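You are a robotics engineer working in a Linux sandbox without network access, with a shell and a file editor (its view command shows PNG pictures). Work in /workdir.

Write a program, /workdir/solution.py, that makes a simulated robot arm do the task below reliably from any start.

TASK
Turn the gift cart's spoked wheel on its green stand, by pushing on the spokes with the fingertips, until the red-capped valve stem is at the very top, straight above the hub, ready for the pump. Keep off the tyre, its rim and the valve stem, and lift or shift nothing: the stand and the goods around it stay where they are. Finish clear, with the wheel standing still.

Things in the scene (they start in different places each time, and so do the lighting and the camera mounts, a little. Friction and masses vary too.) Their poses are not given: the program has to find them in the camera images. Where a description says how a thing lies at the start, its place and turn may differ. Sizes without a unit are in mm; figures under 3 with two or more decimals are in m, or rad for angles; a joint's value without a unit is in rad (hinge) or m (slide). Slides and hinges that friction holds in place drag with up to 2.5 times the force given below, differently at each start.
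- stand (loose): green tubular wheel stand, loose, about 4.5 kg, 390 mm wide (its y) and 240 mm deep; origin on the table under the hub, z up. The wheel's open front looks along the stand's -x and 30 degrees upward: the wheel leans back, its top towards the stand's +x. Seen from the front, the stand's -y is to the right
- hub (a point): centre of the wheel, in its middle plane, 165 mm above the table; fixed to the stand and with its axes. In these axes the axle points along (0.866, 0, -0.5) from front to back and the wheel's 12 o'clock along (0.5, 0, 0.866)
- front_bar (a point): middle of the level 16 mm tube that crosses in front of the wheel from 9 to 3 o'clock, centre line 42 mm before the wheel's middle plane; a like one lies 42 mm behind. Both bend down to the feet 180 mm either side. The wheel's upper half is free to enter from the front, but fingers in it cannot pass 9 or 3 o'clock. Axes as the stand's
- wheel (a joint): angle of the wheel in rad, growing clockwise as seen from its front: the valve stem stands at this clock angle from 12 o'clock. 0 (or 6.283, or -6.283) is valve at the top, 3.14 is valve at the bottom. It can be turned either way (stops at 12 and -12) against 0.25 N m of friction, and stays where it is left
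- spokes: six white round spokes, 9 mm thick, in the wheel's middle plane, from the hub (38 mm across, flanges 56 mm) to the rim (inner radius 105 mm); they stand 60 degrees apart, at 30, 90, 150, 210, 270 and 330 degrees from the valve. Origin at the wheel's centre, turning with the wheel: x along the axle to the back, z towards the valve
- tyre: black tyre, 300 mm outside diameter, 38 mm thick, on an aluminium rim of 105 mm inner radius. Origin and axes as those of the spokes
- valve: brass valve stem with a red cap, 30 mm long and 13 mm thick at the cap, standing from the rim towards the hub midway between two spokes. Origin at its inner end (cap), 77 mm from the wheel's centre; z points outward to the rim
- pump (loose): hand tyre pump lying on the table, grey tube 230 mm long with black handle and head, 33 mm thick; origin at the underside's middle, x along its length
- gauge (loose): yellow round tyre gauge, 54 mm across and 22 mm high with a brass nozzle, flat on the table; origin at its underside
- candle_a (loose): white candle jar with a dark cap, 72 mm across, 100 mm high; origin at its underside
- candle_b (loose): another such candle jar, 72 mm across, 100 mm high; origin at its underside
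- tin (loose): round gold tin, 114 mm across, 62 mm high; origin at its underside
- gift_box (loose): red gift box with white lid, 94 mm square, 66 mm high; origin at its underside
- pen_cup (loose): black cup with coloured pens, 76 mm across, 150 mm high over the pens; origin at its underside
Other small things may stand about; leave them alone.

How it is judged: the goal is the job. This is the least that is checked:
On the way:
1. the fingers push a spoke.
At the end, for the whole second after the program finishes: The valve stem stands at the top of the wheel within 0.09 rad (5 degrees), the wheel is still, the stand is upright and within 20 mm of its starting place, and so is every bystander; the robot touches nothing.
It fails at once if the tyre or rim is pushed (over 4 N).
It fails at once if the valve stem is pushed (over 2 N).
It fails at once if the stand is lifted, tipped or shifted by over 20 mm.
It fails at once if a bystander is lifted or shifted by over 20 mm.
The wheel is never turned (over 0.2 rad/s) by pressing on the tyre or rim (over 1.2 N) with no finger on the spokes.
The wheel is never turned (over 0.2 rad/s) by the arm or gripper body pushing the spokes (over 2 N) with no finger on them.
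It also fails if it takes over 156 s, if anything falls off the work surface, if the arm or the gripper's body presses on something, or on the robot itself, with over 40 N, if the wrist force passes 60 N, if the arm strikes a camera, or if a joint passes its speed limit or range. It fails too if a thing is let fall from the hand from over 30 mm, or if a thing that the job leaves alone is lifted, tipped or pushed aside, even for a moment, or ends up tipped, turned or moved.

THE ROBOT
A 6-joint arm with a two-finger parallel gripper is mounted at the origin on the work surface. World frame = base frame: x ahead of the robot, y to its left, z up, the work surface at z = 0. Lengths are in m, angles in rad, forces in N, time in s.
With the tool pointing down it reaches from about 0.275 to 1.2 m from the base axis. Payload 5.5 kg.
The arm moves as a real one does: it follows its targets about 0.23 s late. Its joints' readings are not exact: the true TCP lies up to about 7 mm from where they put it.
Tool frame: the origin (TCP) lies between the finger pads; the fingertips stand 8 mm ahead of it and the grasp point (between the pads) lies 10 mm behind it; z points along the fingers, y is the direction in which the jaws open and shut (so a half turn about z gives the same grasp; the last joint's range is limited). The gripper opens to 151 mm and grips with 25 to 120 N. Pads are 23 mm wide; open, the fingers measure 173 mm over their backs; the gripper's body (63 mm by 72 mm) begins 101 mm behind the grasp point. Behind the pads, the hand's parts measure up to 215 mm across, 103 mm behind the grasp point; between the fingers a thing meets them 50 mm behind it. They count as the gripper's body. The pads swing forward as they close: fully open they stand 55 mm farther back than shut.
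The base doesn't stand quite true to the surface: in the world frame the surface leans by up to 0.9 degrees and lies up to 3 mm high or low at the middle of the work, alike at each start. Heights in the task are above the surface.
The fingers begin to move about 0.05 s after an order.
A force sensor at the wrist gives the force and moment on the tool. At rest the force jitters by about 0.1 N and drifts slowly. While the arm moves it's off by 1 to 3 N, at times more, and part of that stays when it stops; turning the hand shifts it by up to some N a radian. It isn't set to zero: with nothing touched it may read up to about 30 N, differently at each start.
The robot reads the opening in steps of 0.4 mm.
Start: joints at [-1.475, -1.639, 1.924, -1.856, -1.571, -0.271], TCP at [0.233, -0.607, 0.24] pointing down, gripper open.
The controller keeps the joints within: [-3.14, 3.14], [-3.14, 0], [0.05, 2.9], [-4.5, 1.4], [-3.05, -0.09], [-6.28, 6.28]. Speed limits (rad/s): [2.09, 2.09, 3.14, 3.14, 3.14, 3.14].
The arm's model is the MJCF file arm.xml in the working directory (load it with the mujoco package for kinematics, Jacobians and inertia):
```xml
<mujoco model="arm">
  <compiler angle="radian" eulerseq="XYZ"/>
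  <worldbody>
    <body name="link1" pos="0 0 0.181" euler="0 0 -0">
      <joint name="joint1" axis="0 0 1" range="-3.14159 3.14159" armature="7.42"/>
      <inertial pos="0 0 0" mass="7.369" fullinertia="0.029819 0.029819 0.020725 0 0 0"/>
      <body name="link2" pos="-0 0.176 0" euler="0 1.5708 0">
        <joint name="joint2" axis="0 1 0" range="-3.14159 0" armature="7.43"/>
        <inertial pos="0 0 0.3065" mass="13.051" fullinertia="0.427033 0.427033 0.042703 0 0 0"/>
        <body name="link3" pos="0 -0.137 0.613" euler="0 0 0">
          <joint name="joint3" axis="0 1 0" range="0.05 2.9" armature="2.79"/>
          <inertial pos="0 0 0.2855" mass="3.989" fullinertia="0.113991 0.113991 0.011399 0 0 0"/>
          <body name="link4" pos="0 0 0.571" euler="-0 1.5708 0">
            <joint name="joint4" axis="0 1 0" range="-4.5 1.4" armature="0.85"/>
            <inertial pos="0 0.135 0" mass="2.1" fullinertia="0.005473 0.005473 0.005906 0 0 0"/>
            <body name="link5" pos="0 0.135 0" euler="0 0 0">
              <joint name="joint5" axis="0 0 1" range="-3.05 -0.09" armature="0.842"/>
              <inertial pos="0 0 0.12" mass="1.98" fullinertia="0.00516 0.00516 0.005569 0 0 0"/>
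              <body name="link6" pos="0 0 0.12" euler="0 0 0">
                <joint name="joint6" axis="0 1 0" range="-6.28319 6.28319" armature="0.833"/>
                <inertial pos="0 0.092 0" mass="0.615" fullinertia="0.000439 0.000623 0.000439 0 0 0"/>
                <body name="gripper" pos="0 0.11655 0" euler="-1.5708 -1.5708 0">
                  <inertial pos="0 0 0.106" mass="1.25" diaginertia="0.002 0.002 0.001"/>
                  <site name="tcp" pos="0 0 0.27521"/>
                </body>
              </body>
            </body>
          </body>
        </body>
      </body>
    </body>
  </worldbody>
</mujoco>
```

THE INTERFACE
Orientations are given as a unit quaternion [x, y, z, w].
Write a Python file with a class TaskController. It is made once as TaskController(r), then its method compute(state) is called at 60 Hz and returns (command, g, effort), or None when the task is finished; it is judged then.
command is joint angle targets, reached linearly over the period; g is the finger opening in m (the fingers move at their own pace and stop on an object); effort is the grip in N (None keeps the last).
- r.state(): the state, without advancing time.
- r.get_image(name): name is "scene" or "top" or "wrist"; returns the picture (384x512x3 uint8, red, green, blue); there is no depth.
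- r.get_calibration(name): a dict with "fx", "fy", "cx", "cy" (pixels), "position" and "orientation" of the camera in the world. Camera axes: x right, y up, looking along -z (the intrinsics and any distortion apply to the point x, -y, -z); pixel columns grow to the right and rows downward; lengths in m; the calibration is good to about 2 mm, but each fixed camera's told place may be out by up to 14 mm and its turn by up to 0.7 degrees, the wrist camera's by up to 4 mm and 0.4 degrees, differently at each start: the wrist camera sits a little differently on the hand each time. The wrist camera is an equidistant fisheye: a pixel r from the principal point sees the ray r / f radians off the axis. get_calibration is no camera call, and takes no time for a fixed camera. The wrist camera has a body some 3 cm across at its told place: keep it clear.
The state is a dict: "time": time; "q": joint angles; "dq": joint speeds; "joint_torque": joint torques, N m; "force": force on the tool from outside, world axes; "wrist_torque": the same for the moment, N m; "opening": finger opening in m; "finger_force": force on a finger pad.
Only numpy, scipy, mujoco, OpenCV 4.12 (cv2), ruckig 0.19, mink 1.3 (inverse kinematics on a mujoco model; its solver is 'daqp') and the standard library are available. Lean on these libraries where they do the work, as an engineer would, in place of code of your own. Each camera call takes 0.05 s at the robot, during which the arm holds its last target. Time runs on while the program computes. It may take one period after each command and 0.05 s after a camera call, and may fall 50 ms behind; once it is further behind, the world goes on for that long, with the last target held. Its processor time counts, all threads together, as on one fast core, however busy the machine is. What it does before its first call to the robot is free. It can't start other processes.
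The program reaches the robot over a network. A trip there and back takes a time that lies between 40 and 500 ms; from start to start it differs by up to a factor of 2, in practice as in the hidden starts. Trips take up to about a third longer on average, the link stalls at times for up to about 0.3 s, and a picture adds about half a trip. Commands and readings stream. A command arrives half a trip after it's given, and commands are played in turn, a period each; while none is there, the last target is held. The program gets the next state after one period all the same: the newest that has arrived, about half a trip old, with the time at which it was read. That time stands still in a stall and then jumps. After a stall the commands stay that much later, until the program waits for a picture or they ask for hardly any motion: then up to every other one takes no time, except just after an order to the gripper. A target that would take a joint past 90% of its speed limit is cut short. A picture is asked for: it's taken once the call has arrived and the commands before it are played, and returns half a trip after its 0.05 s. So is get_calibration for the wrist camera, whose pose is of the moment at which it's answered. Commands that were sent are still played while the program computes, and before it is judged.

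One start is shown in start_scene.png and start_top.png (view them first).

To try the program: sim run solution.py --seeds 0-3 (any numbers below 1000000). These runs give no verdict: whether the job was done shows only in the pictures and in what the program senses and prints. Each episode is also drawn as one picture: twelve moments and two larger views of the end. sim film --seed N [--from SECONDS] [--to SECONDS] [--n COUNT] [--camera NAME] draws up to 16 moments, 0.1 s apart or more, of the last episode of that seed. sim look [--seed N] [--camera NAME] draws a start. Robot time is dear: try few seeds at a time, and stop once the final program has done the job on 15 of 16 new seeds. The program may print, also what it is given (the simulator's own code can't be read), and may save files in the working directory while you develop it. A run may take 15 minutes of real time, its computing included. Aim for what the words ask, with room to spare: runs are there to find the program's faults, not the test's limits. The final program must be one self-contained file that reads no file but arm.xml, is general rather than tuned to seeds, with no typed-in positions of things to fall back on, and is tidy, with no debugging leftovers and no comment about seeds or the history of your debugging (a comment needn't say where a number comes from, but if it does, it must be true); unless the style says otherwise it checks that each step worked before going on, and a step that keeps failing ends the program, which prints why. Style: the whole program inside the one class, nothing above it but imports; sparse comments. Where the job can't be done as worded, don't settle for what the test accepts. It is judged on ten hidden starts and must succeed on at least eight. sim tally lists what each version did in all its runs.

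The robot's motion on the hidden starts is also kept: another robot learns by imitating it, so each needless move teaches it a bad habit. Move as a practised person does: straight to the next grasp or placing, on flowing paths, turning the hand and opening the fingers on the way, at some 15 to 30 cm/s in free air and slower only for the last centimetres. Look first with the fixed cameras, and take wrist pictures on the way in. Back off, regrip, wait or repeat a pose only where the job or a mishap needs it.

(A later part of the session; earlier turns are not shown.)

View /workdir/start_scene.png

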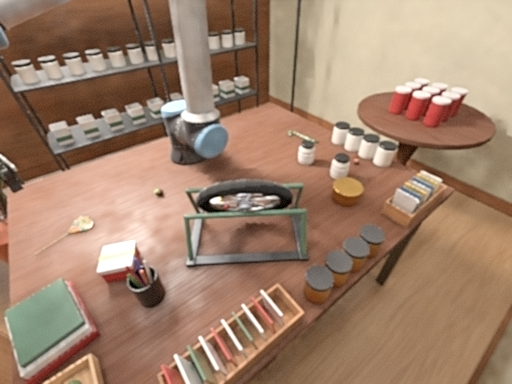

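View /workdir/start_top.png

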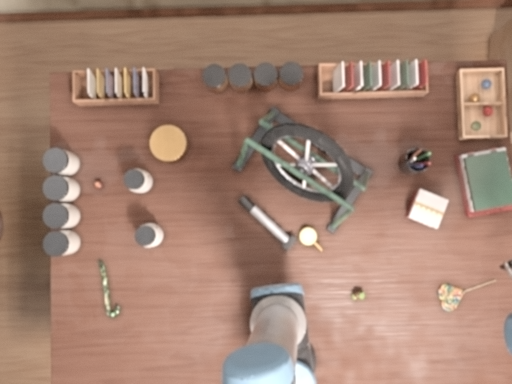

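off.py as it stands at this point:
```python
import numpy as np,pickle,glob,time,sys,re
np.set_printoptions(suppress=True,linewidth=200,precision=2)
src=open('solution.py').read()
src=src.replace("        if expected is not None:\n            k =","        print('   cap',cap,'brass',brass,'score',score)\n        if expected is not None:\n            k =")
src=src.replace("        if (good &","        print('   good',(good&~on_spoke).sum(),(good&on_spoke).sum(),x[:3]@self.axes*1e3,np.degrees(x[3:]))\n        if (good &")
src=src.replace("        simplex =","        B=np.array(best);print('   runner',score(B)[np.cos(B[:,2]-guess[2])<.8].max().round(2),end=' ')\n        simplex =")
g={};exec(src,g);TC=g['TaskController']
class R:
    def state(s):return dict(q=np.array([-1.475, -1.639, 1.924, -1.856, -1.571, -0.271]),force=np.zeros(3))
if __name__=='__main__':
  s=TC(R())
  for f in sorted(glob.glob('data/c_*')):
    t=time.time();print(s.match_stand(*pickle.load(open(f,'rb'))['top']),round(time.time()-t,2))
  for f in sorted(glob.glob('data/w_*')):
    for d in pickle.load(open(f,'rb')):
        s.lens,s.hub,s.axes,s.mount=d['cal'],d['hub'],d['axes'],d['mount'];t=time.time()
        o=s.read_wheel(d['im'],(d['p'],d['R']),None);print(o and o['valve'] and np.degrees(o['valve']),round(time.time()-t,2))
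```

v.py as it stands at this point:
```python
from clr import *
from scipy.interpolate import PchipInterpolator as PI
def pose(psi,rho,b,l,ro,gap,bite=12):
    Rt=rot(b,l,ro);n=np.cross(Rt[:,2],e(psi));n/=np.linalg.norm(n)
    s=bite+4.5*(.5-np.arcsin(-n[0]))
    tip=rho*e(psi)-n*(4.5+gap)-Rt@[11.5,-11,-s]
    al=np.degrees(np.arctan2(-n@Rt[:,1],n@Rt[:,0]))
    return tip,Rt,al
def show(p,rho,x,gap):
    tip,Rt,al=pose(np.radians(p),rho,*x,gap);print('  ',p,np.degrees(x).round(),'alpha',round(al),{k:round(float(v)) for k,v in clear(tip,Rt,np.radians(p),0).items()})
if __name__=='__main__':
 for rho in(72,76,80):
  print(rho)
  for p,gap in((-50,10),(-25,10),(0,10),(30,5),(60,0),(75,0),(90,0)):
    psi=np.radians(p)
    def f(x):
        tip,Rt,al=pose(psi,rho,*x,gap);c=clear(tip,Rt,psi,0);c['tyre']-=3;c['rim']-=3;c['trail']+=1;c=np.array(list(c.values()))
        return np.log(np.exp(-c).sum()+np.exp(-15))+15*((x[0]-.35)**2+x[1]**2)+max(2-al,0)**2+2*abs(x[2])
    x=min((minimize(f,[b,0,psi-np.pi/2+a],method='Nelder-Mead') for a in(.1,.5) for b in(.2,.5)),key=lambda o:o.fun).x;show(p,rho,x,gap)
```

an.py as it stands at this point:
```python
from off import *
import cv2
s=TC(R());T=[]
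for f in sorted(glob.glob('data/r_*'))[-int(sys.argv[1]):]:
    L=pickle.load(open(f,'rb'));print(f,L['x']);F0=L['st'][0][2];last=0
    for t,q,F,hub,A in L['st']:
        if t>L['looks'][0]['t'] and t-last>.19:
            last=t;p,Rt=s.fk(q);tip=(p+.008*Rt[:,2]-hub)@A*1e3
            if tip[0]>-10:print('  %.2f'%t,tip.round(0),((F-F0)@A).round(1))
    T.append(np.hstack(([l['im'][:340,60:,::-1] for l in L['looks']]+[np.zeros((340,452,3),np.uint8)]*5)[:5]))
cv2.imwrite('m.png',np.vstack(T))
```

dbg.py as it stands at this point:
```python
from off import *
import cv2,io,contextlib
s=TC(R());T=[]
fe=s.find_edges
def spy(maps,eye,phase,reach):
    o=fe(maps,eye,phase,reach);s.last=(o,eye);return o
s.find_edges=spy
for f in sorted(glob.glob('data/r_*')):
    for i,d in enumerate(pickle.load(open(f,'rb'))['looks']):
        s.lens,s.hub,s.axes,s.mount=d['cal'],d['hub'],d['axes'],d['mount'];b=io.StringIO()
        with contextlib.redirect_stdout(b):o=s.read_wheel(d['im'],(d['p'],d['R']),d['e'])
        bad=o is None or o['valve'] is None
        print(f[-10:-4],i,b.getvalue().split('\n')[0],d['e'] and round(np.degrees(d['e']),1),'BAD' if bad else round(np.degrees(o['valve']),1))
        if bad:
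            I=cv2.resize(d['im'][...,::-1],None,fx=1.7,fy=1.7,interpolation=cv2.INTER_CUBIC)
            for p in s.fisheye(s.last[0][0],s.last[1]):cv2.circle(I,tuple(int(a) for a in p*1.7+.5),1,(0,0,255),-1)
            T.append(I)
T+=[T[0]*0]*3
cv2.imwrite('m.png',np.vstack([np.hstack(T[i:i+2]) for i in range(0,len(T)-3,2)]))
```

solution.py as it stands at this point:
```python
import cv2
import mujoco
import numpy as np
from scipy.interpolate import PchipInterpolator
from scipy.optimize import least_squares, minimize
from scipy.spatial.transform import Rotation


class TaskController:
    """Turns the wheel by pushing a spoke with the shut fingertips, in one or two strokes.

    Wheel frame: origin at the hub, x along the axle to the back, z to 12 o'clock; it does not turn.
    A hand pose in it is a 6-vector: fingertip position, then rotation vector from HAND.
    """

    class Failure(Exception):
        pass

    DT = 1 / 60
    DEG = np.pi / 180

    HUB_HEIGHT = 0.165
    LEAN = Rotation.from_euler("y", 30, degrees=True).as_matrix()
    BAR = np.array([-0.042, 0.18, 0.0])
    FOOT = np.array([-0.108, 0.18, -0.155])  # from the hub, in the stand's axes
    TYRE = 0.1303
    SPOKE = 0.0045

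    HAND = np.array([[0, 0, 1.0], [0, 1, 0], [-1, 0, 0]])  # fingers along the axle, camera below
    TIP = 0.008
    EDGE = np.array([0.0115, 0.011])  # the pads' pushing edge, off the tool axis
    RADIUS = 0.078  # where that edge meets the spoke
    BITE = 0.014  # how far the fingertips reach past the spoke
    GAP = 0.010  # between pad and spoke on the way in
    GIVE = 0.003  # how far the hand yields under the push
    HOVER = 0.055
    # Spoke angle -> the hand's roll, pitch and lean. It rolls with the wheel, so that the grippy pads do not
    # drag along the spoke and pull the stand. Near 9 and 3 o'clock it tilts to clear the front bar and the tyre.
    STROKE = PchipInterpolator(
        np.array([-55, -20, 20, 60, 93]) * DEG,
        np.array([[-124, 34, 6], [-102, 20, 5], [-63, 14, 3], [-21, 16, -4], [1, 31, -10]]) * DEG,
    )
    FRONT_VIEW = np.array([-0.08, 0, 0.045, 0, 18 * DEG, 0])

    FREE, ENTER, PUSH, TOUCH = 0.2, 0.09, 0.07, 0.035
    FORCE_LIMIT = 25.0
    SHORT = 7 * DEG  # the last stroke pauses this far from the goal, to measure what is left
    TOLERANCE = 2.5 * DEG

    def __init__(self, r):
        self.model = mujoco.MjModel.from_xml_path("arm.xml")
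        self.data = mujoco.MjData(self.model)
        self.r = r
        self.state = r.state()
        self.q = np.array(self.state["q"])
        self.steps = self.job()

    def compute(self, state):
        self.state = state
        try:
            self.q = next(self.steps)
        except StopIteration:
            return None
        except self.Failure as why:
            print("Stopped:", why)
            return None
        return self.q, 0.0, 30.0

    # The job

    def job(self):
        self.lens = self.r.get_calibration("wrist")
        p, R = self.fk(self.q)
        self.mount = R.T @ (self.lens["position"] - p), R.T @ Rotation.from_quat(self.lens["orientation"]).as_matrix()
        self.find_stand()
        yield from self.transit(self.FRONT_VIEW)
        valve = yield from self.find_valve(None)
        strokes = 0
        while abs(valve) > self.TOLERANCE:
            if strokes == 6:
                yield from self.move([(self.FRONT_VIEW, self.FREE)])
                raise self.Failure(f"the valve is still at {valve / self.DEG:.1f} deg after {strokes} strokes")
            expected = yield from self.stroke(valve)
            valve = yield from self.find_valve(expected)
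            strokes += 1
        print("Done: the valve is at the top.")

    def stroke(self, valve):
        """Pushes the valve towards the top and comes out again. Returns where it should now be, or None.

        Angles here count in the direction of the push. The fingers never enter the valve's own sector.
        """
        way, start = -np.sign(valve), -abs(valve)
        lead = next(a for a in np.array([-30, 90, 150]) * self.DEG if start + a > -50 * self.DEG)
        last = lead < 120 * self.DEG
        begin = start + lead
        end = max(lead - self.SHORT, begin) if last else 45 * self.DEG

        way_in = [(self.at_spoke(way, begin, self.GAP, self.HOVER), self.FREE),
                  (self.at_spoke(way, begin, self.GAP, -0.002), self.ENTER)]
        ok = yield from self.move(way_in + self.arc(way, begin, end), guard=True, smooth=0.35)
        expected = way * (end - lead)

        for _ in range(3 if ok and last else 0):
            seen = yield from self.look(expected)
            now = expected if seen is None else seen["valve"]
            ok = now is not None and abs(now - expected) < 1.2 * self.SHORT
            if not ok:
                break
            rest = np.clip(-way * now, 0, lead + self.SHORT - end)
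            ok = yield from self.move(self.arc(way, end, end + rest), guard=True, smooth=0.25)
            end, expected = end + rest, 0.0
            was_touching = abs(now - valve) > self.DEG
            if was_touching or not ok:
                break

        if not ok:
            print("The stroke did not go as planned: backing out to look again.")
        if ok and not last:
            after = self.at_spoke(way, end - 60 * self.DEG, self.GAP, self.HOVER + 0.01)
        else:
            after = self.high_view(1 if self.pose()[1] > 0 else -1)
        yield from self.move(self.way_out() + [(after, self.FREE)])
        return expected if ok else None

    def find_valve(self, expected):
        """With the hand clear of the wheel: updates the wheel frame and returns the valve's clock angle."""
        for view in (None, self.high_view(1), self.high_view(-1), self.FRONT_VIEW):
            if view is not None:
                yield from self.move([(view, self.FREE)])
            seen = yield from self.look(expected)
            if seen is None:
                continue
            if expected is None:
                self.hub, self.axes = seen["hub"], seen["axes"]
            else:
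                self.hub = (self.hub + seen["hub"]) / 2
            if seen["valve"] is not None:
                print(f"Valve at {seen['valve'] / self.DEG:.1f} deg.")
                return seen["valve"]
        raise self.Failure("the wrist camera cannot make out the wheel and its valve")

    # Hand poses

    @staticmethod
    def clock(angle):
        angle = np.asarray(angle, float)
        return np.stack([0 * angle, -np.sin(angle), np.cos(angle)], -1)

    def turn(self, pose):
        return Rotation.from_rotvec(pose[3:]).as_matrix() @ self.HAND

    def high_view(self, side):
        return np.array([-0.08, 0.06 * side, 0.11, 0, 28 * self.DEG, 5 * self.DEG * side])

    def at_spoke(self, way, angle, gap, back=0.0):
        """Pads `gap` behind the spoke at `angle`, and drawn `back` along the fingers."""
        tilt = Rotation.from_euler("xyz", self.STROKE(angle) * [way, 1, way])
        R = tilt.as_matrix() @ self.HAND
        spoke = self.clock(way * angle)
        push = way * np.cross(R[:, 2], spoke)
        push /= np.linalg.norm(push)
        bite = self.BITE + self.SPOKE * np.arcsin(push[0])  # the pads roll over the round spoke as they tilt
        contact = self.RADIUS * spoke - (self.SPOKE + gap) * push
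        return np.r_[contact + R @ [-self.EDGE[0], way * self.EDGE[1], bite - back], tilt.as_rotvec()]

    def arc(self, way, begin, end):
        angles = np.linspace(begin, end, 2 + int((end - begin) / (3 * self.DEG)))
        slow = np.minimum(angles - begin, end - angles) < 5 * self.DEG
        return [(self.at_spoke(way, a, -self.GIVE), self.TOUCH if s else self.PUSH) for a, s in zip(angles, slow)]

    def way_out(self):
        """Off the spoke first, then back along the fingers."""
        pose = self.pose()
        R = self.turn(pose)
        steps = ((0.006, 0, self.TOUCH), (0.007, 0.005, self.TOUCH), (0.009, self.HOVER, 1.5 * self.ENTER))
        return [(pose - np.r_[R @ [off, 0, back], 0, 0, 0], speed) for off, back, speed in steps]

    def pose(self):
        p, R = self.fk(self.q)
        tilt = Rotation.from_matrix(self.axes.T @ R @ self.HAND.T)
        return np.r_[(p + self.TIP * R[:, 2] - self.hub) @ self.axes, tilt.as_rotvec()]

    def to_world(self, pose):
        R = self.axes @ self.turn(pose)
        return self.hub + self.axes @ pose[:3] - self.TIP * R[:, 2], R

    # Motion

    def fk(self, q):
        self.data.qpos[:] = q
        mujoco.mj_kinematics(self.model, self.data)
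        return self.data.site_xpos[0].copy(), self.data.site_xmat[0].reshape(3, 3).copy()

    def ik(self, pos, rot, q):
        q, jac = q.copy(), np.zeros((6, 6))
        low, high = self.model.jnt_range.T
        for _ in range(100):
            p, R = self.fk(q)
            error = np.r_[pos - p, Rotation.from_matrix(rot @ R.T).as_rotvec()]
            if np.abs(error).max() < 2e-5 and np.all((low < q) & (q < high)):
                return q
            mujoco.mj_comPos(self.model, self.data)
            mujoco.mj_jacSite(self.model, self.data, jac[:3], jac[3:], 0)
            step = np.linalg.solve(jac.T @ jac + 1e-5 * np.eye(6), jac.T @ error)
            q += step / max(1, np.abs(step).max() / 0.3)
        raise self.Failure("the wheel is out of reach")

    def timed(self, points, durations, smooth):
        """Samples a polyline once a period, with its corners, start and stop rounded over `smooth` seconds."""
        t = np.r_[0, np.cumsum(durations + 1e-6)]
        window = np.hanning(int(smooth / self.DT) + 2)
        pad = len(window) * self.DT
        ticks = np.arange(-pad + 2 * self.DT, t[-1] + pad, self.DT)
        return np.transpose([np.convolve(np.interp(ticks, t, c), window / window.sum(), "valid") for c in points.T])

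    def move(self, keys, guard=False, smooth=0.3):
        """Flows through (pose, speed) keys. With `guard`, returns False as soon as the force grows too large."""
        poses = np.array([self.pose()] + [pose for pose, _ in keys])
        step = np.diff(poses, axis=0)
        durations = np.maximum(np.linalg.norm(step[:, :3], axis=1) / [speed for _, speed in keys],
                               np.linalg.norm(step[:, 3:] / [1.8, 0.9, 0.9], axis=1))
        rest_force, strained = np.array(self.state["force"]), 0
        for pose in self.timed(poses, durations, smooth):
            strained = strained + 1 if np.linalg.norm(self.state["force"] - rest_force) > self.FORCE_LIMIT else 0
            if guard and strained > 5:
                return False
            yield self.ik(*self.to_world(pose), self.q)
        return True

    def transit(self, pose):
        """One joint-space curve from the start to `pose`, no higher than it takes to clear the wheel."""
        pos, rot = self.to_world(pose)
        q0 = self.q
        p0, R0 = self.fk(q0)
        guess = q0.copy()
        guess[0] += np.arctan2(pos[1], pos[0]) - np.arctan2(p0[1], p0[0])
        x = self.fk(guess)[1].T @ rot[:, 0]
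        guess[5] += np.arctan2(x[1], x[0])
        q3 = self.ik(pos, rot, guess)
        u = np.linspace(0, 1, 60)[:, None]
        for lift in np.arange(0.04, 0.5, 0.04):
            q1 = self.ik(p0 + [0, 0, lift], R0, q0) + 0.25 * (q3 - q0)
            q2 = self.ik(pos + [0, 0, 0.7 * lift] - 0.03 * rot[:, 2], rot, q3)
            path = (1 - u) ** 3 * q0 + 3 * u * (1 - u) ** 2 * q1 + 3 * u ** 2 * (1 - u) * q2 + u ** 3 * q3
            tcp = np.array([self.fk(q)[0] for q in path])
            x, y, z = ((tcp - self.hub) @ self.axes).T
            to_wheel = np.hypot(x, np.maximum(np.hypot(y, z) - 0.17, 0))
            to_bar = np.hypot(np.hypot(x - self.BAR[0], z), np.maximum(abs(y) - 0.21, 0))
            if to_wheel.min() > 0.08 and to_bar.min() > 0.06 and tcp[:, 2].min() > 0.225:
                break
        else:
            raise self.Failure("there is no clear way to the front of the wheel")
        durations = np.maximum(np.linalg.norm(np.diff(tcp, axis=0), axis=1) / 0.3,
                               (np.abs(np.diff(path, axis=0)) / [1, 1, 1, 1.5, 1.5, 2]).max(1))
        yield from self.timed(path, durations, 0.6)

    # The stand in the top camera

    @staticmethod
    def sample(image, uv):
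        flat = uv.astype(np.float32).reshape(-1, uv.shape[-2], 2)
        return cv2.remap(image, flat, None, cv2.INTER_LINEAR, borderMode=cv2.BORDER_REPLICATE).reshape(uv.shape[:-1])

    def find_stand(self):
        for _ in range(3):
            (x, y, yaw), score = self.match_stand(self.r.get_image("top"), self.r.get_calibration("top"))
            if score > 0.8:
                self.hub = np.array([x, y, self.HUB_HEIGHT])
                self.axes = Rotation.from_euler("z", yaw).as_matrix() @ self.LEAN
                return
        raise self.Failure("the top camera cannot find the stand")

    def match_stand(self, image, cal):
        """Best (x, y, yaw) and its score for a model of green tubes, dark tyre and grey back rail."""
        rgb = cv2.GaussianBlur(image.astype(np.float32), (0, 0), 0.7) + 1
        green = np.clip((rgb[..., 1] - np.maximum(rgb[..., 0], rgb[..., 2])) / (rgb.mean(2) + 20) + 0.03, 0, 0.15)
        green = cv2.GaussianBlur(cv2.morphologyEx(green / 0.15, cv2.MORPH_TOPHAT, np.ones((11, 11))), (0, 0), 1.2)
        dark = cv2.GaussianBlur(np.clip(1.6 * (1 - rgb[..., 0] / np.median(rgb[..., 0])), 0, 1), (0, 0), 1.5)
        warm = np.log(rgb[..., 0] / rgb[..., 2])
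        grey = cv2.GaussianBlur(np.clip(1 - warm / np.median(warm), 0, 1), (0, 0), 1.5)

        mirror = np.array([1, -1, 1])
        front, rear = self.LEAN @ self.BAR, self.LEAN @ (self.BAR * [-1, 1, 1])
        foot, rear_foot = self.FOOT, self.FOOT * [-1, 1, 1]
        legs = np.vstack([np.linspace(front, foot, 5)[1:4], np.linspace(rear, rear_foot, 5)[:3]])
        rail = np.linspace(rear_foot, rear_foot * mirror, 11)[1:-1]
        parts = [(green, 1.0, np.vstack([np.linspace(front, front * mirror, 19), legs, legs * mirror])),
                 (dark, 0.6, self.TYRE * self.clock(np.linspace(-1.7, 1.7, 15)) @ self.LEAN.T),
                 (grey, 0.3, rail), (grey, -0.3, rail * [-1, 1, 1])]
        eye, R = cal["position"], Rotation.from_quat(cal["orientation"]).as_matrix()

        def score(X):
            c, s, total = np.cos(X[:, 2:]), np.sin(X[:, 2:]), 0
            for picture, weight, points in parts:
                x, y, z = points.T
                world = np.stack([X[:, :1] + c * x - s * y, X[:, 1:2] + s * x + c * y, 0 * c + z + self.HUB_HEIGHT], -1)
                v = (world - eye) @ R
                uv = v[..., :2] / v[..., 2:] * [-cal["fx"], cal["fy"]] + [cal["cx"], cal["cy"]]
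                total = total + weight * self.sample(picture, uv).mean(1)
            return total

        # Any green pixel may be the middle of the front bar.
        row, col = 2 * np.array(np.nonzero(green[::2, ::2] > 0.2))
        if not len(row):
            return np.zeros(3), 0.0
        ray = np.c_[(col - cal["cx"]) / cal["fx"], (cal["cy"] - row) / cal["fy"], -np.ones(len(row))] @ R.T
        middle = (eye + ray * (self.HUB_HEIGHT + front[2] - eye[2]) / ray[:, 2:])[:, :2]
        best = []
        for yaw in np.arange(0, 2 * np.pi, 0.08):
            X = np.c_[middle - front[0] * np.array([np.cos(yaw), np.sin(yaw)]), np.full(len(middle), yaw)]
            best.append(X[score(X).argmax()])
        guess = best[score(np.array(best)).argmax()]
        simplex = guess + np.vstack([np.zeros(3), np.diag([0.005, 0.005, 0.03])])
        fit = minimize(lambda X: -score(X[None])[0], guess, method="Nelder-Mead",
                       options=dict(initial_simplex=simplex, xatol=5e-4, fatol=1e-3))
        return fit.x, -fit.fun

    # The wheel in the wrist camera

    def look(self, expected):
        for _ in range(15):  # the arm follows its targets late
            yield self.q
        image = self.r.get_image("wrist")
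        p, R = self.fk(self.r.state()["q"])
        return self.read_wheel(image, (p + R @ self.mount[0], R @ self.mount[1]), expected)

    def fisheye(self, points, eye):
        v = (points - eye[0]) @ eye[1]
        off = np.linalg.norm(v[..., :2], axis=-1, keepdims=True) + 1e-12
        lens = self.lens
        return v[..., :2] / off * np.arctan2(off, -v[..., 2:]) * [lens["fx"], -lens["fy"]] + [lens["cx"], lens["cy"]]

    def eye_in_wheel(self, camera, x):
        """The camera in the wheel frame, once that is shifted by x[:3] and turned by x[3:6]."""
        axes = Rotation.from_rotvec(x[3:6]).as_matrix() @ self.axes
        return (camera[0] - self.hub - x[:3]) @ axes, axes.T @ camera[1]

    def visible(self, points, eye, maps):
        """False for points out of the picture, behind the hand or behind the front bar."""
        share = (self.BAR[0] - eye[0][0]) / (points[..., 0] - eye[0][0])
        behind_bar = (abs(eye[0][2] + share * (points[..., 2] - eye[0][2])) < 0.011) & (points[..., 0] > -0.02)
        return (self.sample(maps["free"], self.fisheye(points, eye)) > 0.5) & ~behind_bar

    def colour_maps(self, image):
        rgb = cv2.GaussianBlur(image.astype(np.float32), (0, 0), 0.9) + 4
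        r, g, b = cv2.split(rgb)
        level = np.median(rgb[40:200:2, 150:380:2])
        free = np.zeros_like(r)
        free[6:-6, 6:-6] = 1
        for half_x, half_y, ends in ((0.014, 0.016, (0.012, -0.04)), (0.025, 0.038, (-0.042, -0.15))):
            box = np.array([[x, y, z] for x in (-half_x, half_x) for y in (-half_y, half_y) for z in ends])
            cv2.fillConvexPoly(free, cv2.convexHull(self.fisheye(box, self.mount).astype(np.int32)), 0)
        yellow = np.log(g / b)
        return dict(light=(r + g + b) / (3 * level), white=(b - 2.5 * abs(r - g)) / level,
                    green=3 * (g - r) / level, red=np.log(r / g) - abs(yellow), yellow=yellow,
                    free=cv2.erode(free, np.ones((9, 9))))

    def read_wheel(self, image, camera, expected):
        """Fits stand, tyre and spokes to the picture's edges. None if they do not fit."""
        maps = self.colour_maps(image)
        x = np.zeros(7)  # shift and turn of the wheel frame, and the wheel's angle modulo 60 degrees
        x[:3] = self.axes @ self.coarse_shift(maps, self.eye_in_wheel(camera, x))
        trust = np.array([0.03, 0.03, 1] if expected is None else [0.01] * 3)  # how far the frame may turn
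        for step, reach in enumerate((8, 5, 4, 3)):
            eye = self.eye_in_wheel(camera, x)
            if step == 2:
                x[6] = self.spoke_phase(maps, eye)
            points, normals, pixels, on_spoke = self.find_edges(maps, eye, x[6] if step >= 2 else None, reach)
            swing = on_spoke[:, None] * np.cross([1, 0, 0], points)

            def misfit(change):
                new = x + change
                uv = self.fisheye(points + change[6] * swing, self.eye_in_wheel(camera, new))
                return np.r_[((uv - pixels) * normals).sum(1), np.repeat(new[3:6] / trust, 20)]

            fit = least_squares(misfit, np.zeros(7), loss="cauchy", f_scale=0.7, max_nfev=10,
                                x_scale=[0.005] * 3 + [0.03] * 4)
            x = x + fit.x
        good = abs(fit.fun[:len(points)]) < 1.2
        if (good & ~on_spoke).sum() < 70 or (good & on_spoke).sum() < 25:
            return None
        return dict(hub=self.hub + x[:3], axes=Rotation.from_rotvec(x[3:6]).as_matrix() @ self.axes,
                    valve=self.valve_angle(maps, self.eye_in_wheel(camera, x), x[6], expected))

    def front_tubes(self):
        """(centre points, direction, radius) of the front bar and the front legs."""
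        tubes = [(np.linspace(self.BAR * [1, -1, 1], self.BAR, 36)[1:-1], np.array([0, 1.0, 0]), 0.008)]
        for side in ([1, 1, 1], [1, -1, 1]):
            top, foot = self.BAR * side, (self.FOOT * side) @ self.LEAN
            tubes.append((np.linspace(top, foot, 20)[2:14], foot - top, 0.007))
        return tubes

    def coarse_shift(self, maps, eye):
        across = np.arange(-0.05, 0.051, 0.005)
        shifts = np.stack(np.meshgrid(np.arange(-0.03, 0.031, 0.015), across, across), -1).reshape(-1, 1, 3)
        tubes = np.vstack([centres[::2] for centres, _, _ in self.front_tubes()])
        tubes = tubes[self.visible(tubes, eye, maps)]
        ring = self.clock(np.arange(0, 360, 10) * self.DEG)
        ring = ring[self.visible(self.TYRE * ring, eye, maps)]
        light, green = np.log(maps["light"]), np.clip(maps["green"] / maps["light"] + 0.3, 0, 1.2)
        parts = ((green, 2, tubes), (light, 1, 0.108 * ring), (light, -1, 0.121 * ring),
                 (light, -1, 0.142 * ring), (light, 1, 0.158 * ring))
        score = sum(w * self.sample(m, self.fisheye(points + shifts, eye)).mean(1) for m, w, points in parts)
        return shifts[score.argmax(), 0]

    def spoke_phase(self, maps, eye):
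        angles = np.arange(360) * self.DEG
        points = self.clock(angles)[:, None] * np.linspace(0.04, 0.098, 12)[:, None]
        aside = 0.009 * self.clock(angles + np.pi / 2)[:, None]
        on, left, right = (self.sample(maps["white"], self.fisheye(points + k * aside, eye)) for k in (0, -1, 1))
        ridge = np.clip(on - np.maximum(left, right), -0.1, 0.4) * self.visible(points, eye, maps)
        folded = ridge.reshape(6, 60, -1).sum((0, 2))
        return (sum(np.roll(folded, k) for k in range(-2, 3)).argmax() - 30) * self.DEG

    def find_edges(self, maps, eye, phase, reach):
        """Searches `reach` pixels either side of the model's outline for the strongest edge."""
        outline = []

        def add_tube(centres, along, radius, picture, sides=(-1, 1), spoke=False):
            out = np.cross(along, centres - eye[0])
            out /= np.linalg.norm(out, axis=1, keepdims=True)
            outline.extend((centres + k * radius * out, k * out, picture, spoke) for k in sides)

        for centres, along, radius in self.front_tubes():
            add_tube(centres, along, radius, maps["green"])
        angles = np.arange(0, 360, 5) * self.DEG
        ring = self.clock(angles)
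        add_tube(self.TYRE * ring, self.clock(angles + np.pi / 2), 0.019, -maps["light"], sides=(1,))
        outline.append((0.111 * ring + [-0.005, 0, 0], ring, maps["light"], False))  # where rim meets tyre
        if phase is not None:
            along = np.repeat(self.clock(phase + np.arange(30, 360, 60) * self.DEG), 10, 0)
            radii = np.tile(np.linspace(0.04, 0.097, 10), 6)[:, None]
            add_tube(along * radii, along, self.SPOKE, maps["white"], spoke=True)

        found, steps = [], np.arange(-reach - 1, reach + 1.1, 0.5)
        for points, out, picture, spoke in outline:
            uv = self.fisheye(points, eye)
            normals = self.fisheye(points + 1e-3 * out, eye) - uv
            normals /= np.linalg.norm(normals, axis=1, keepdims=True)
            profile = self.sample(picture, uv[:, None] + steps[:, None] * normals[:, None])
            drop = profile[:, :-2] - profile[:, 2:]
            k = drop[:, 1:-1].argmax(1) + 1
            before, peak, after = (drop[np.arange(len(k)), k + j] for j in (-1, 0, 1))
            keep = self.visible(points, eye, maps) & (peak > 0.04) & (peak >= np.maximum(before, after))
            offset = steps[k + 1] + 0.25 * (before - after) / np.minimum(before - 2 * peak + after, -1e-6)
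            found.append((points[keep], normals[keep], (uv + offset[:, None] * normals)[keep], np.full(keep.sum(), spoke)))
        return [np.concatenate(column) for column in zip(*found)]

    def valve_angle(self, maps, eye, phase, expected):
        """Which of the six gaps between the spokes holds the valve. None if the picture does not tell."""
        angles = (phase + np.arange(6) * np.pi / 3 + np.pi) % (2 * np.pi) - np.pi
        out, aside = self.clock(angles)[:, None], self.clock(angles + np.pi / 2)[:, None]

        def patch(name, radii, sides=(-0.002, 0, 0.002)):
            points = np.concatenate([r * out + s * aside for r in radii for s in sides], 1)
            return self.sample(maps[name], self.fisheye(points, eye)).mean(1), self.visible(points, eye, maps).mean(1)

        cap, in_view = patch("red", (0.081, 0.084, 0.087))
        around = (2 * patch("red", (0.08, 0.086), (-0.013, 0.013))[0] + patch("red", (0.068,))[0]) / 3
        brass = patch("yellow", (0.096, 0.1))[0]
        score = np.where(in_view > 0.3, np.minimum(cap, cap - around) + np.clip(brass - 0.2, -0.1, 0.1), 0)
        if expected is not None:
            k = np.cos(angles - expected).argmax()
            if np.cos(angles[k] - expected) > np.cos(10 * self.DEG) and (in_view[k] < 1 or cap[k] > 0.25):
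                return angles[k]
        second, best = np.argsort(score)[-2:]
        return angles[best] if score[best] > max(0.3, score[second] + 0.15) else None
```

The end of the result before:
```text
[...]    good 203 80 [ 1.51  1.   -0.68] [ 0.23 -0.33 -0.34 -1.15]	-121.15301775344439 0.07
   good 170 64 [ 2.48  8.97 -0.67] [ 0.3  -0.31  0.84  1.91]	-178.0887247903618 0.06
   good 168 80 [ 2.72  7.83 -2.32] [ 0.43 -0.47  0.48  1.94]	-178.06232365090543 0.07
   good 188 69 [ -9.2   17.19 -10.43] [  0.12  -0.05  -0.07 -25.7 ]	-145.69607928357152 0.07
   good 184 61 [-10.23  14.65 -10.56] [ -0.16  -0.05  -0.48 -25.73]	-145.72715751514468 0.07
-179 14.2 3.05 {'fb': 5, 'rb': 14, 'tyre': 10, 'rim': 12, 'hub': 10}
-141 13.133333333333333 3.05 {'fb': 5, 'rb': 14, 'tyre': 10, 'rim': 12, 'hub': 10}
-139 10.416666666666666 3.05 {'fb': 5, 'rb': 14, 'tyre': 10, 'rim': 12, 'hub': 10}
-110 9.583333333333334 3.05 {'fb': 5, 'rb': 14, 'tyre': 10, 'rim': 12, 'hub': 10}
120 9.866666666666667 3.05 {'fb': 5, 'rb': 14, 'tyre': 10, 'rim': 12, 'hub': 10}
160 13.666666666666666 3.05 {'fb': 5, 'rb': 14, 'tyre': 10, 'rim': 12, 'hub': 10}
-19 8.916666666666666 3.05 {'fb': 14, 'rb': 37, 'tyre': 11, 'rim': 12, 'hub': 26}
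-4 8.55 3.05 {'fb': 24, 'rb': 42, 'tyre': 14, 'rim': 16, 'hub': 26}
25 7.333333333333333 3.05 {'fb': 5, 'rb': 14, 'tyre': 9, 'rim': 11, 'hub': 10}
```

```bash
cd /workdir; cat > v.py <<'E'
from off import *
from scipy.spatial.transform import Rotation as Ro
s=TC(R())
for f in sorted(glob.glob('data/r_*'))[-2:]:
    L=pickle.load(open(f,'rb'))
    for l in L['looks'][:2]:
        print(f,l['t'])
        for t,q,F,h,A in L['st']:
            if l['t']-.1<t<l['t']+1.3:
                p,Rt=s.fk(q);a=p+Rt@l['mount'][0];print('   %.3f'%t,(a-l['p'])*1e3,np.degrees(Ro.from_matrix(Rt@l['mount'][1]@l['R'].T).magnitude()).round(2)) if int(t*60)%3==0 else 0
E
python v.py
```

```text
data/r_1799218107757760854.pkl 4.1083
   4.058 [ -44.19 -133.81   47.33] 11.95
   4.108 [ -36.3  -117.9    43.48] 10.45
   5.258 [ 0.02  0.13 -0.06] 0.01
   5.308 [ 0.02  0.15 -0.08] 0.01
   5.350 [ 0.01  0.16 -0.08] 0.01
   5.400 [ 0.02  0.17 -0.07] 0.01
data/r_1799218107757760854.pkl 10.9167
   10.858 [ 51.41 -34.99 -78.06] 59.92
   10.908 [ 50.02 -36.55 -74.75] 57.23
   10.908 [ 50.02 -36.55 -74.75] 57.23
   10.908 [ 50.02 -36.55 -74.75] 57.23
   10.908 [ 50.02 -36.55 -74.75] 57.23
   10.908 [ 50.02 -36.55 -74.75] 57.23
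   10.908 [ 50.02 -36.55 -74.75] 57.23
   10.908 [ 50.02 -36.55 -74.75] 57.23
   10.908 [ 50.02 -36.55 -74.75] 57.23
   10.908 [ 50.02 -36.55 -74.75] 57.23
   10.908 [ 50.02 -36.55 -74.75] 57.23
   12.108 [-0.06  0.11  0.09] 0.07
   12.158 [-0.07  0.15  0.13] 0.09
   12.208 [-0.08  0.17  0.16] 0.11
data/r_1799218110296850580.pkl 4.625
   4.558 [ 31.29 -43.29  81.5 ] 7.8
   4.608 [ 26.2  -32.69  68.22] 6.03
   5.458 [-0.04  0.04 -0.14] 0.01
   5.508 [-0.07  0.05 -0.2 ] 0.01
   5.558 [-0.08  0.05 -0.22] 0.01
   5.650 [-0.09  0.07 -0.26] 0.01
   5.700 [-0.1   0.07 -0.26] 0.02
   5.750 [-0.1   0.07 -0.28] 0.02
   5.800 [-0.1   0.07 -0.28] 0.02
   5.800 [-0.1   0.07 -0.28] 0.02
   5.850 [-0.09  0.06 -0.27] 0.01
   5.900 [-0.09  0.07 -0.29] 0.02
data/r_1799218110296850580.pkl 10.65
   10.650 [  2.52  65.03 -66.28] 46.77
   10.650 [  2.52  65.03 -66.28] 46.77
   10.650 [  2.52  65.03 -66.28] 46.77
   10.650 [  2.52  65.03 -66.28] 46.77
   10.650 [  2.52  65.03 -66.28] 46.77
   10.650 [  2.52  65.03 -66.28] 46.77
   10.650 [  2.52  65.03 -66.28] 46.77
   10.650 [  2.52  65.03 -66.28] 46.77
   10.650 [  2.52  65.03 -66.28] 46.77
   10.650 [  2.52  65.03 -66.28] 46.77
   11.550 [ 0.06 -0.15  0.13] 0.08
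   11.600 [ 0.11 -0.31  0.24] 0.17
   11.600 [ 0.11 -0.31  0.24] 0.17
   11.600 [ 0.11 -0.31  0.24] 0.17
   11.600 [ 0.11 -0.31  0.24] 0.17
   11.600 [ 0.11 -0.31  0.24] 0.17
   11.600 [ 0.11 -0.31  0.24] 0.17
   11.608 [ 0.11 -0.33  0.25] 0.18
   11.658 [ 0.15 -0.42  0.33] 0.24
   11.708 [ 0.16 -0.49  0.39] 0.27
   11.758 [ 0.18 -0.53  0.42] 0.3
   11.900 [ 0.21 -0.59  0.47] 0.33
   11.950 [ 0.2  -0.61  0.47] 0.33
```

```bash
cd /workdir; cat dev.py > dev2.py; cat >> dev2.py <<'E'
    def look(s,e):
        for _ in range(15): yield s.q
        for k in range(2):
            im=s.r.get_image('wrist');st=s.r.state();p,R=s.fk(st['q'])
            o=g['TaskController'].read_wheel(s,im,(p+R@s.mount[0],R@s.mount[1]),None)
            if o:print('   ',k,st['time'],((o['hub']-s.hub)@s.axes*1e3).round(1),np.degrees(Rotation.from_matrix(s.axes.T@o['axes']).as_rotvec()).round(2),np.degrees(st['q']-s.q).round(2))
            else:print('   ',k,None)
        return s.read_wheel(im,(p+R@s.mount[0],R@s.mount[1]),e)
E
sim run dev2.py --seeds 1,22
```

```text
seed 1: ran (25.02 s, 0.81 s of it while the program computed)
  peaks (forces smoothed over 0.04 s; joint_speed as a share of its limit): {'wrist_N': 9.09, 'joint_speed': 0.48}
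  printed:
    top [ 0.573 -0.059  5.606] 1.14
        0 5.5167 [ 22.8 -22.   12.2] [ 0.06 -0.24 -0.25] [-0.01 -0.01 -0.03  0.04  0.    0.02]
        1 6.4 [ 22.6 -22.1  13.4] [ 0.23 -0.15 -0.56] [-0.  0. -0. -0.  0.  0.]
     look t=4.7 exp None got 149.9 [ 22.6 -22.1  13.4]
    Valve at 149.9 deg.
        0 12.4583 [-3.3  2.6 -6.1] [ 0.84 -0.16 -0.21] [ 0.02  0.02  0.   -0.03 -0.01 -0.11]
        1 13.2667 [-3.3  2.6 -6.6] [ 0.04 -0.22  0.21] [-0.  0.  0. -0.  0. -0.]
     look t=11.6 exp 105.0 got 108.4 [-3.1  2.6 -6.7]
    Valve at 108.4 deg.
        0 17.675 [ 1.4 -0.6  2. ] [-0.34 -0.03  0.42] [ 0.07  0.01  0.01 -0.31 -0.16  0.31]
        1 18.575 [ 1.1 -0.6  2.3] [-0.04 -0.24  0.09] [-0.01 -0.01 -0.06 -0.06 -0.01  0.  ]
     look t=17.0 exp 7.0 got 5.4 [ 1.1 -0.6  2.3]
        0 21.7 [-2.3 -2.5  6.7] [ 0.01 -0.49 -0.06] [-0.03  0.02  0.05 -0.1   0.04 -0.04]
        1 22.5583 [ 1.8 -1.9  2.7] [-0.   -0.49  0.14] [-0.  0.  0.  0. -0. -0.]
     look t=20.9 exp 0.0 got 0.1 [ 2.1 -1.9  2.6]
    Valve at 0.1 deg.
    Done: the valve is at the top.
    STAND MOVED mm [(0.7, 1.0), (0.0, 1.0)]
seed 22: ran (26.21 s, 0.75 s of it while the program computed)
  peaks (forces smoothed over 0.04 s; joint_speed as a share of its limit): {'wrist_N': 13.25, 'joint_speed': 0.52}
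  printed:
    top [ 0.486 -0.099  2.553] 1.27
        0 5.0667 [5.8 0.7 0.4] [-1.11  0.03  1.49] [-0.01 -0.   -0.   -0.   -0.   -0.  ]
        1 6.0583 [4.  2.1 0.2] [-1.06  0.01  1.4 ] [ 0. -0. -0.  0.  0.  0.]
     look t=4.1 exp None got 173.8 [4.  2.1 0.2]
    Valve at 173.8 deg.
        0 12.95 [-0.8 -1.5 -1.3] [ 2.05 -0.05 -1.26] [-0.01  0.   -0.    0.01 -0.01 -0.12]
        1 13.7833 [-1.1 -0.9 -2.5] [ 0.12 -0.11 -0.11] [-0.  0.  0. -0. -0.  0.]
     look t=12.0 exp 105.0 got 105.1 [-0.9 -1.  -2.7]
    Valve at 105.1 deg.
        0 18.3667 [0.8 0.1 0.5] [-0.62  0.45  0.1 ] [0.   0.01 0.   0.14 0.   0.07]
        1 19.4833 [ 0.4 -0.   0.9] [-0.07  0.11 -0.4 ] [ 0.   -0.01  0.03  0.09 -0.    0.  ]
     look t=17.5 exp 7.0 got 5.8 [ 0.2 -0.1  1. ]
        0 22.6917 [-1.1  0.4  3.5] [ 0.15 -0.2  -0.6 ] [ 0.01  0.    0.03 -0.04 -0.01 -0.  ]
        1 23.575 [ 1.3  1.  -0.1] [ 0.12 -0.17 -0.45] [ 0. -0. -0. -0.  0.  0.]
     look t=21.7 exp 0.0 got 0.3 [ 1.2  0.9 -0.1]
    Valve at 0.3 deg.
    Done: the valve is at the top.
    STAND MOVED mm [(0.0, 1.0), (1.1, 0.97)]
seed 1 drawn, picture: /workdir/pics/film_39_1.png
seed 22 drawn, picture: /workdir/pics/film_39_22.png
2 run
```

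```bash
cd /workdir; sed -i 's/for _ in range(15):  # the arm follows its targets late/for _ in range(28):  # the arm follows its targets late, and the picture must show it at rest/; s/else \[0.01\] \* 3/else [0.02] * 3/; s/on_spoke).sum() < 25/on_spoke).sum() < 20/' solution.py; sim run dev.py --seeds 20,21,30,31,32,33 | grep -v -e drawn -e Valve; python an.py 6 | awk 'NR%2==0 || /data/'; python dbg.py | tail -22
```

```text
seed 20: ran (18.72 s, 0.31 s of it while the program computed)
  peaks (forces smoothed over 0.04 s; joint_speed as a share of its limit): {'wrist_N': 19.31, 'joint_speed': 0.48}
  printed:
    top [0.516 0.043 4.146] 1.23
     look t=5.5 exp None got 127.8 [-5.9 -1.2 -0.5]
     look t=11.9 exp 7.0 got 6.0 [-0.3 -1.4 -0.6]
     look t=15.3 exp 0.0 got 0.0 [ 0.3 -1.6  2. ]
    Done: the valve is at the top.
    STAND MOVED mm [(9.8, 0.68), (0.0, 0.99)]
seed 21: ran (22.86 s, 0.28 s of it while the program computed)
  peaks (forces smoothed over 0.04 s; joint_speed as a share of its limit): {'wrist_N': 10.4, 'joint_speed': 0.53}
  printed:
    top [ 0.531 -0.011  2.178] 1.22
     look t=4.7 exp None got -159.1 [-2.2 26.5 -4. ]
     look t=11.3 exp -105.0 got -105.6 [ 0.3 -1.3  1.3]
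     look t=16.2 exp -7.0 got -6.1 [-1.8 -0.1 -1.2]
     look t=19.4 exp 0.0 got -0.4 [-1.3  1.4 -1.5]
    Done: the valve is at the top.
    STAND MOVED mm [(0.0, 1.0), (0.7, 1.0)]
seed 30: ran (16.62 s, 0.19 s of it while the program computed)
  peaks (forces smoothed over 0.04 s; joint_speed as a share of its limit): {'wrist_N': 11.29, 'joint_speed': 0.44}
  printed:
    top [ 0.511 -0.033  1.102] 1.04
     look t=4.1 exp None got -135.1 [11.3 -5.2  1.7]
     look t=10.4 exp -7.0 got -8.1 [-1.2 -0.9 -0.2]
     look t=13.7 exp 0.0 got -0.6 [-2.8 -1.1 -1.6]
    Done: the valve is at the top.
    STAND MOVED mm [(0.0, 1.0), (0.0, 1.0)]
seed 31: ran (20.8 s, 0.28 s of it while the program computed)
  peaks (forces smoothed over 0.04 s; joint_speed as a share of its limit): {'wrist_N': 12.3, 'joint_speed': 0.53}
  printed:
    top [0.588 0.028 1.457] 1.31
     look t=4.4 exp None got -153.0 [-5.9 24.5 -7.7]
     look t=10.6 exp -105.0 got -106.8 [-0.9 -5.6 -1.3]
     look t=15.2 exp -7.0 got -4.2 [-1.2  1.2  0.6]
     look t=18.1 exp 0.0 got 0.0 [-1.3  2.9 -0.2]
    Done: the valve is at the top.
    STAND MOVED mm [(0.0, 1.0), (0.7, 0.98)]
seed 32: ran (21.43 s, 0.14 s of it while the program computed)
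  peaks (forces smoothed over 0.04 s; joint_speed as a share of its limit): {'wrist_N': 6.79, 'joint_speed': 0.57}
  printed:
    top [0.535 0.107 4.299] 1.13
     look t=5.4 exp None got -150.4 [22.2 14.8 15.6]
     look t=11.3 exp -105.0 got -104.9 [0.9 1.  2. ]
     look t=15.7 exp -7.0 got -6.7 [-0.4 -0.9 -1.3]
     look t=18.7 exp 0.0 got -0.2 [ 0.7 -0.7 -0.7]
    Done: the valve is at the top.
    STAND MOVED mm [(3.3, 0.58), (0.0, 0.99)]
seed 33: ran (21.47 s, 0.36 s of it while the program computed)
  peaks (forces smoothed over 0.04 s; joint_speed as a share of its limit): {'wrist_N': 10.76, 'joint_speed': 0.52}
  printed:
    top [0.567 0.111 1.964] 1.27
     look t=4.8 exp None got -165.8 [-0.8  2.6 -5.4]
     look t=11.2 exp -105.0 got -102.6 [ 1.4 -2.6  4.9]
     look t=15.7 exp -7.0 got -4.7 [-1.8 -0.5 -2.6]
     look t=18.7 exp 0.0 got -1.3 [-2.6  1.7 -2.7]
    Done: the valve is at the top.
    STAND MOVED mm [(0.0, 1.0), (0.0, 1.0)]
6 run
data/r_1799218321134213417.pkl [0.52 0.04 4.15]
  9.28 [ -1. -63.  36.] [-0.  -0.2 -0.9]
  9.68 [  6. -55.  41.] [-11.1  -9.9  -1.8]
  10.08 [  8. -37.  55.] [-13.7 -11.1   1.5]
  10.49 [ 10. -11.  65.] [-10.5  -8.7   4.6]
  10.88 [12. 16. 64.] [-7.  -6.9  6.2]
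  11.28 [14. 38. 55.] [-4.8 -6.1  8.5]
  11.68 [16. 58. 36.] [-2.7 -2.8  9.2]
  13.04 [18. 68. 16.] [ 1.4 -3.7  9.1]
  13.43 [18. 68. 16.] [ 1.5 -3.7  9.2]
  13.82 [18. 68. 13.] [ 1.5 -3.   9.3]
  14.21 [18. 69.  8.] [ 2.5 -2.8  9.3]
  14.60 [19. 69. 11.] [1.4 0.7 0.9]
  15.01 [-9. 65. 31.] [1.8 0.8 0.3]
data/r_1799218325949226559.pkl [ 0.51 -0.03  1.1 ]
  7.65 [-1. 68. 28.] [ 0.5  0.3 -0.7]
  8.05 [ 5. 60. 36.] [-10.1   4.8  -1.6]
  8.47 [ 8. 40. 53.] [-6.8  5.  -0.5]
  8.87 [10. 15. 64.] [-4.1  4.6 -0.5]
  9.25 [ 12. -11.  65.] [-1.8  3.8  2.4]
  9.63 [ 14. -36.  56.] [-0.1  1.8  4.1]
  10.03 [ 16. -56.  38.] [ 1.3 -0.3  3.9]
  10.41 [ 17. -66.  20.] [ 0.7 -2.5  4.6]
  11.31 [ 17. -68.  16.] [ 1.4 -2.1  4.4]
  11.70 [ 17. -68.  16.] [ 1.5 -2.1  4.2]
  12.09 [ 18. -69.  10.] [ 1.  -3.1  5.2]
  12.50 [ 18. -70.   5.] [ 0.2 -1.7  2.9]
  12.88 [ 14. -69.  14.] [ 0.9 -0.   0.5]
data/r_1799218327859358275.pkl [0.59 0.03 1.46]
  7.53 [ 6. 29. 64.] [0.2 0.6 0.1]
  7.92 [10. 17. 65.] [-1.5  6.7  0.6]
  8.33 [12. -7. 66.] [-0.6  6.7  8.9]
  8.73 [ 13. -30.  60.] [ 0.1  2.8 10.3]
  9.32 [ 15. -37.  58.] [-0.2  0.2  1.9]
  9.72 [  6. -35.  63.] [ 0.7  0.6 -1.1]
  13.04 [ 8. 39. 56.] [-0.7  0.8 -0.2]
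  13.43 [10. 22. 63.] [-2.3  9.8  2.7]
  13.82 [12. -4. 66.] [-0.9  6.2  8.8]
  14.22 [ 14. -31.  59.] [0.6 3.8 9.4]
  14.61 [ 16. -52.  44.] [2.2 1.1 9.5]
  14.99 [ 17. -65.  24.] [0.2 1.1 8.6]
  15.97 [ 18. -68.  16.] [0.5 2.9 8.3]
  16.37 [ 18. -68.  16.] [0.2 3.4 8.6]
  16.76 [ 18. -69.  11.] [-0.6  1.9  8.2]
  17.15 [ 17. -69.  16.] [-0.   0.2 -1. ]
data/r_1799218329217586243.pkl [ 0.53 -0.01  2.18]
  8.52 [ 8. 32. 60.] [0.4 0.6 0.8]
  8.92 [10. 19. 64.] [-3.8  9.   4.1]
  9.32 [11. -7. 66.] [-4.1  6.6  7.4]
  9.72 [ 13. -31.  59.] [-2.2  4.7  6.3]
  10.18 [ 14. -37.  57.] [-1.2  2.2  1.7]
  10.57 [  7. -35.  63.] [ 1.3 -0.5  0.1]
  14.05 [ 6. 41. 56.] [0.3 0.2 0.3]
  14.45 [ 9. 27. 61.] [-3.3  8.9  1.4]
  14.84 [11.  5. 66.] [-4.   8.5  4.5]
  15.32 [ 13. -24.  62.] [-2.6  5.4  5.7]
  15.76 [ 15. -49.  46.] [-2.6  2.   7.4]
  16.15 [ 17. -63.  26.] [-0.5  2.   7.7]
  17.21 [ 18. -68.  16.] [-0.7  2.8  7.8]
  17.60 [ 18. -68.  16.] [-0.8  2.9  7.9]
  17.99 [ 18. -69.  11.] [-1.3  1.7  8. ]
  18.38 [ 18. -69.   8.] [-0.3  0.5  2.9]
  18.77 [ 12. -68.  18.] [ 0.5 -0.4 -0.4]
data/r_1799218353578593988.pkl [0.54 0.11 4.3 ]
  8.48 [ 9. 23. 65.] [-0.7 -0.7 -0.7]
  8.88 [10.  8. 66.] [-1.   5.9  2. ]
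  9.27 [ 12. -18.  64.] [-1.7  3.9  3.1]
  9.67 [ 14. -36.  57.] [1.3 3.9 2.2]
  10.07 [ 14. -36.  59.] [-0.4 -0.  -0.6]
  13.25 [-0. 43. 58.] [-0.3 -0.  -0.8]
  13.64 [ 8. 34. 58.] [-1.1  4.7 -2.4]
  14.03 [10. 15. 64.] [-1.9  6.4  1.8]
  14.41 [ 11. -11.  65.] [-0.7  4.8  2.7]
  14.80 [ 14. -36.  56.] [0.9 3.1 4. ]
  15.19 [ 16. -56.  38.] [ 0.6 -0.3  5.7]
  15.60 [ 18. -66.  20.] [ 2.3 -0.2  5.2]
  16.48 [ 18. -68.  16.] [ 2.5 -0.2  5.3]
  16.91 [ 18. -68.  15.] [ 2.3 -1.   5. ]
  17.30 [ 18. -69.   8.] [ 2.2 -2.   5.3]
  17.74 [ 17. -70.  13.] [ 0.8  0.3 -0.7]
data/r_1799218356662738883.pkl [0.57 0.11 1.96]
  8.02 [ 6. 42. 56.] [-0.1  0.4 -1. ]
  8.41 [ 9. 29. 60.] [-3.   8.1  0.1]
  8.80 [11.  4. 66.] [-4.5  7.8  5.8]
  9.23 [ 13. -25.  61.] [-1.8  7.5  3.9]
  9.62 [ 14. -37.  56.] [-0.6  6.8  2.8]
  10.00 [ 13. -36.  60.] [ 0.3  0.4 -0.6]
  13.23 [-2. 41. 60.] [ 0.4  0.4 -1.4]
  13.72 [ 9. 35. 58.] [-0.3  0.  -0.8]
  14.13 [10. 17. 64.] [-3.7  8.4  2.9]
  14.52 [12. -9. 65.] [-3.6  8.3  2.6]
  14.91 [ 14. -35.  57.] [-1.1  6.7  3.8]
  15.30 [ 16. -55.  39.] [0.4 6.4 5.7]
  16.38 [ 18. -67.  16.] [1.3 5.7 6.5]
  16.77 [ 18. -67.  16.] [1.3 5.6 6.6]
  17.17 [ 18. -68.  13.] [1.1 4.5 6.8]
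  17.56 [ 19. -69.  11.] [-0.3  0.7 -0.6]
  17.95 [  7. -67.  22.] [-0.1  0.3 -0.3]
213417 0    good 165 33 [-5.87 -1.23 -0.5 ] [-0.07  0.19 -0.16  7.8 ] None 127.8
213417 1    good 105 24 [-0.29 -1.44 -0.61] [ 0.26  0.1  -0.01  5.96] 7.0 6.0
213417 2    good 209 48 [ 0.35 -1.55  2.01] [-0.18  0.06  0.09  0.05] 0.0 0.0
226559 0    good 170 70 [11.27 -5.21  1.67] [  0.03  -0.03  -0.37 -15.08] None -135.1
226559 1    good 142 55 [-1.18 -0.88 -0.19] [-0.02  0.02 -0.15 -8.1 ] -7.0 -8.1
226559 2    good 210 116 [-2.75 -1.1  -1.6 ] [ 0.06 -0.27 -0.18 -0.65] 0.0 -0.6
358275 0    good 169 95 [-5.9  24.48 -7.65] [ 0.14  0.03 -0.42 27.04] None -153.0
358275 1    good 96 90 [-0.94 -5.61 -1.29] [ 0.08 -0.08  0.94 13.22] -105.0 -106.8
358275 2    good 115 44 [-1.16  1.19  0.59] [ 0.19  0.22  0.06 -4.18] -7.0 -4.2
358275 3    good 192 115 [-1.3   2.86 -0.16] [ 0.25 -0.04  0.19  0.04] 0.0 0.0
586243 0    good 150 72 [-2.23 26.45 -4.03] [ 0.14 -0.08  1.03 20.85] None -159.1
586243 1    good 85 88 [ 0.28 -1.32  1.26] [ 0.08 -0.18  0.59 14.44] -105.0 -105.6
586243 2    good 103 52 [-1.79 -0.12 -1.21] [-0.21  0.06 -0.11 -6.12] -7.0 -6.1
586243 3    good 179 115 [-1.3   1.41 -1.5 ] [ 0.07  0.08 -0.21 -0.35] 0.0 -0.4
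593988 0    good 186 72 [22.21 14.84 15.64] [ 0.07 -0.36 -0.12 29.65] None -150.4
593988 1    good 108 85 [0.88 0.97 1.98] [-0.22  0.26  0.67 15.08] -105.0 -104.9
593988 2    good 149 59 [-0.41 -0.88 -1.27] [-0.17 -0.05 -0.03 -6.73] -7.0 -6.7
593988 3    good 211 116 [ 0.72 -0.71 -0.7 ] [-0.22  0.18 -0.1  -0.16] 0.0 -0.2
738883 0    good 177 36 [-0.78  2.59 -5.4 ] [ 0.05 -0.15  0.37 14.17] None -165.8
738883 1    good 108 46 [ 1.37 -2.64  4.88] [ 0.    0.06  0.15 17.42] -105.0 -102.6
738883 2    good 120 37 [-1.82 -0.5  -2.62] [-0.4   0.37  0.2  -4.71] -7.0 -4.7
738883 3    good 208 67 [-2.64  1.71 -2.69] [-0.03  0.01 -0.15 -1.26] 0.0 -1.3
```

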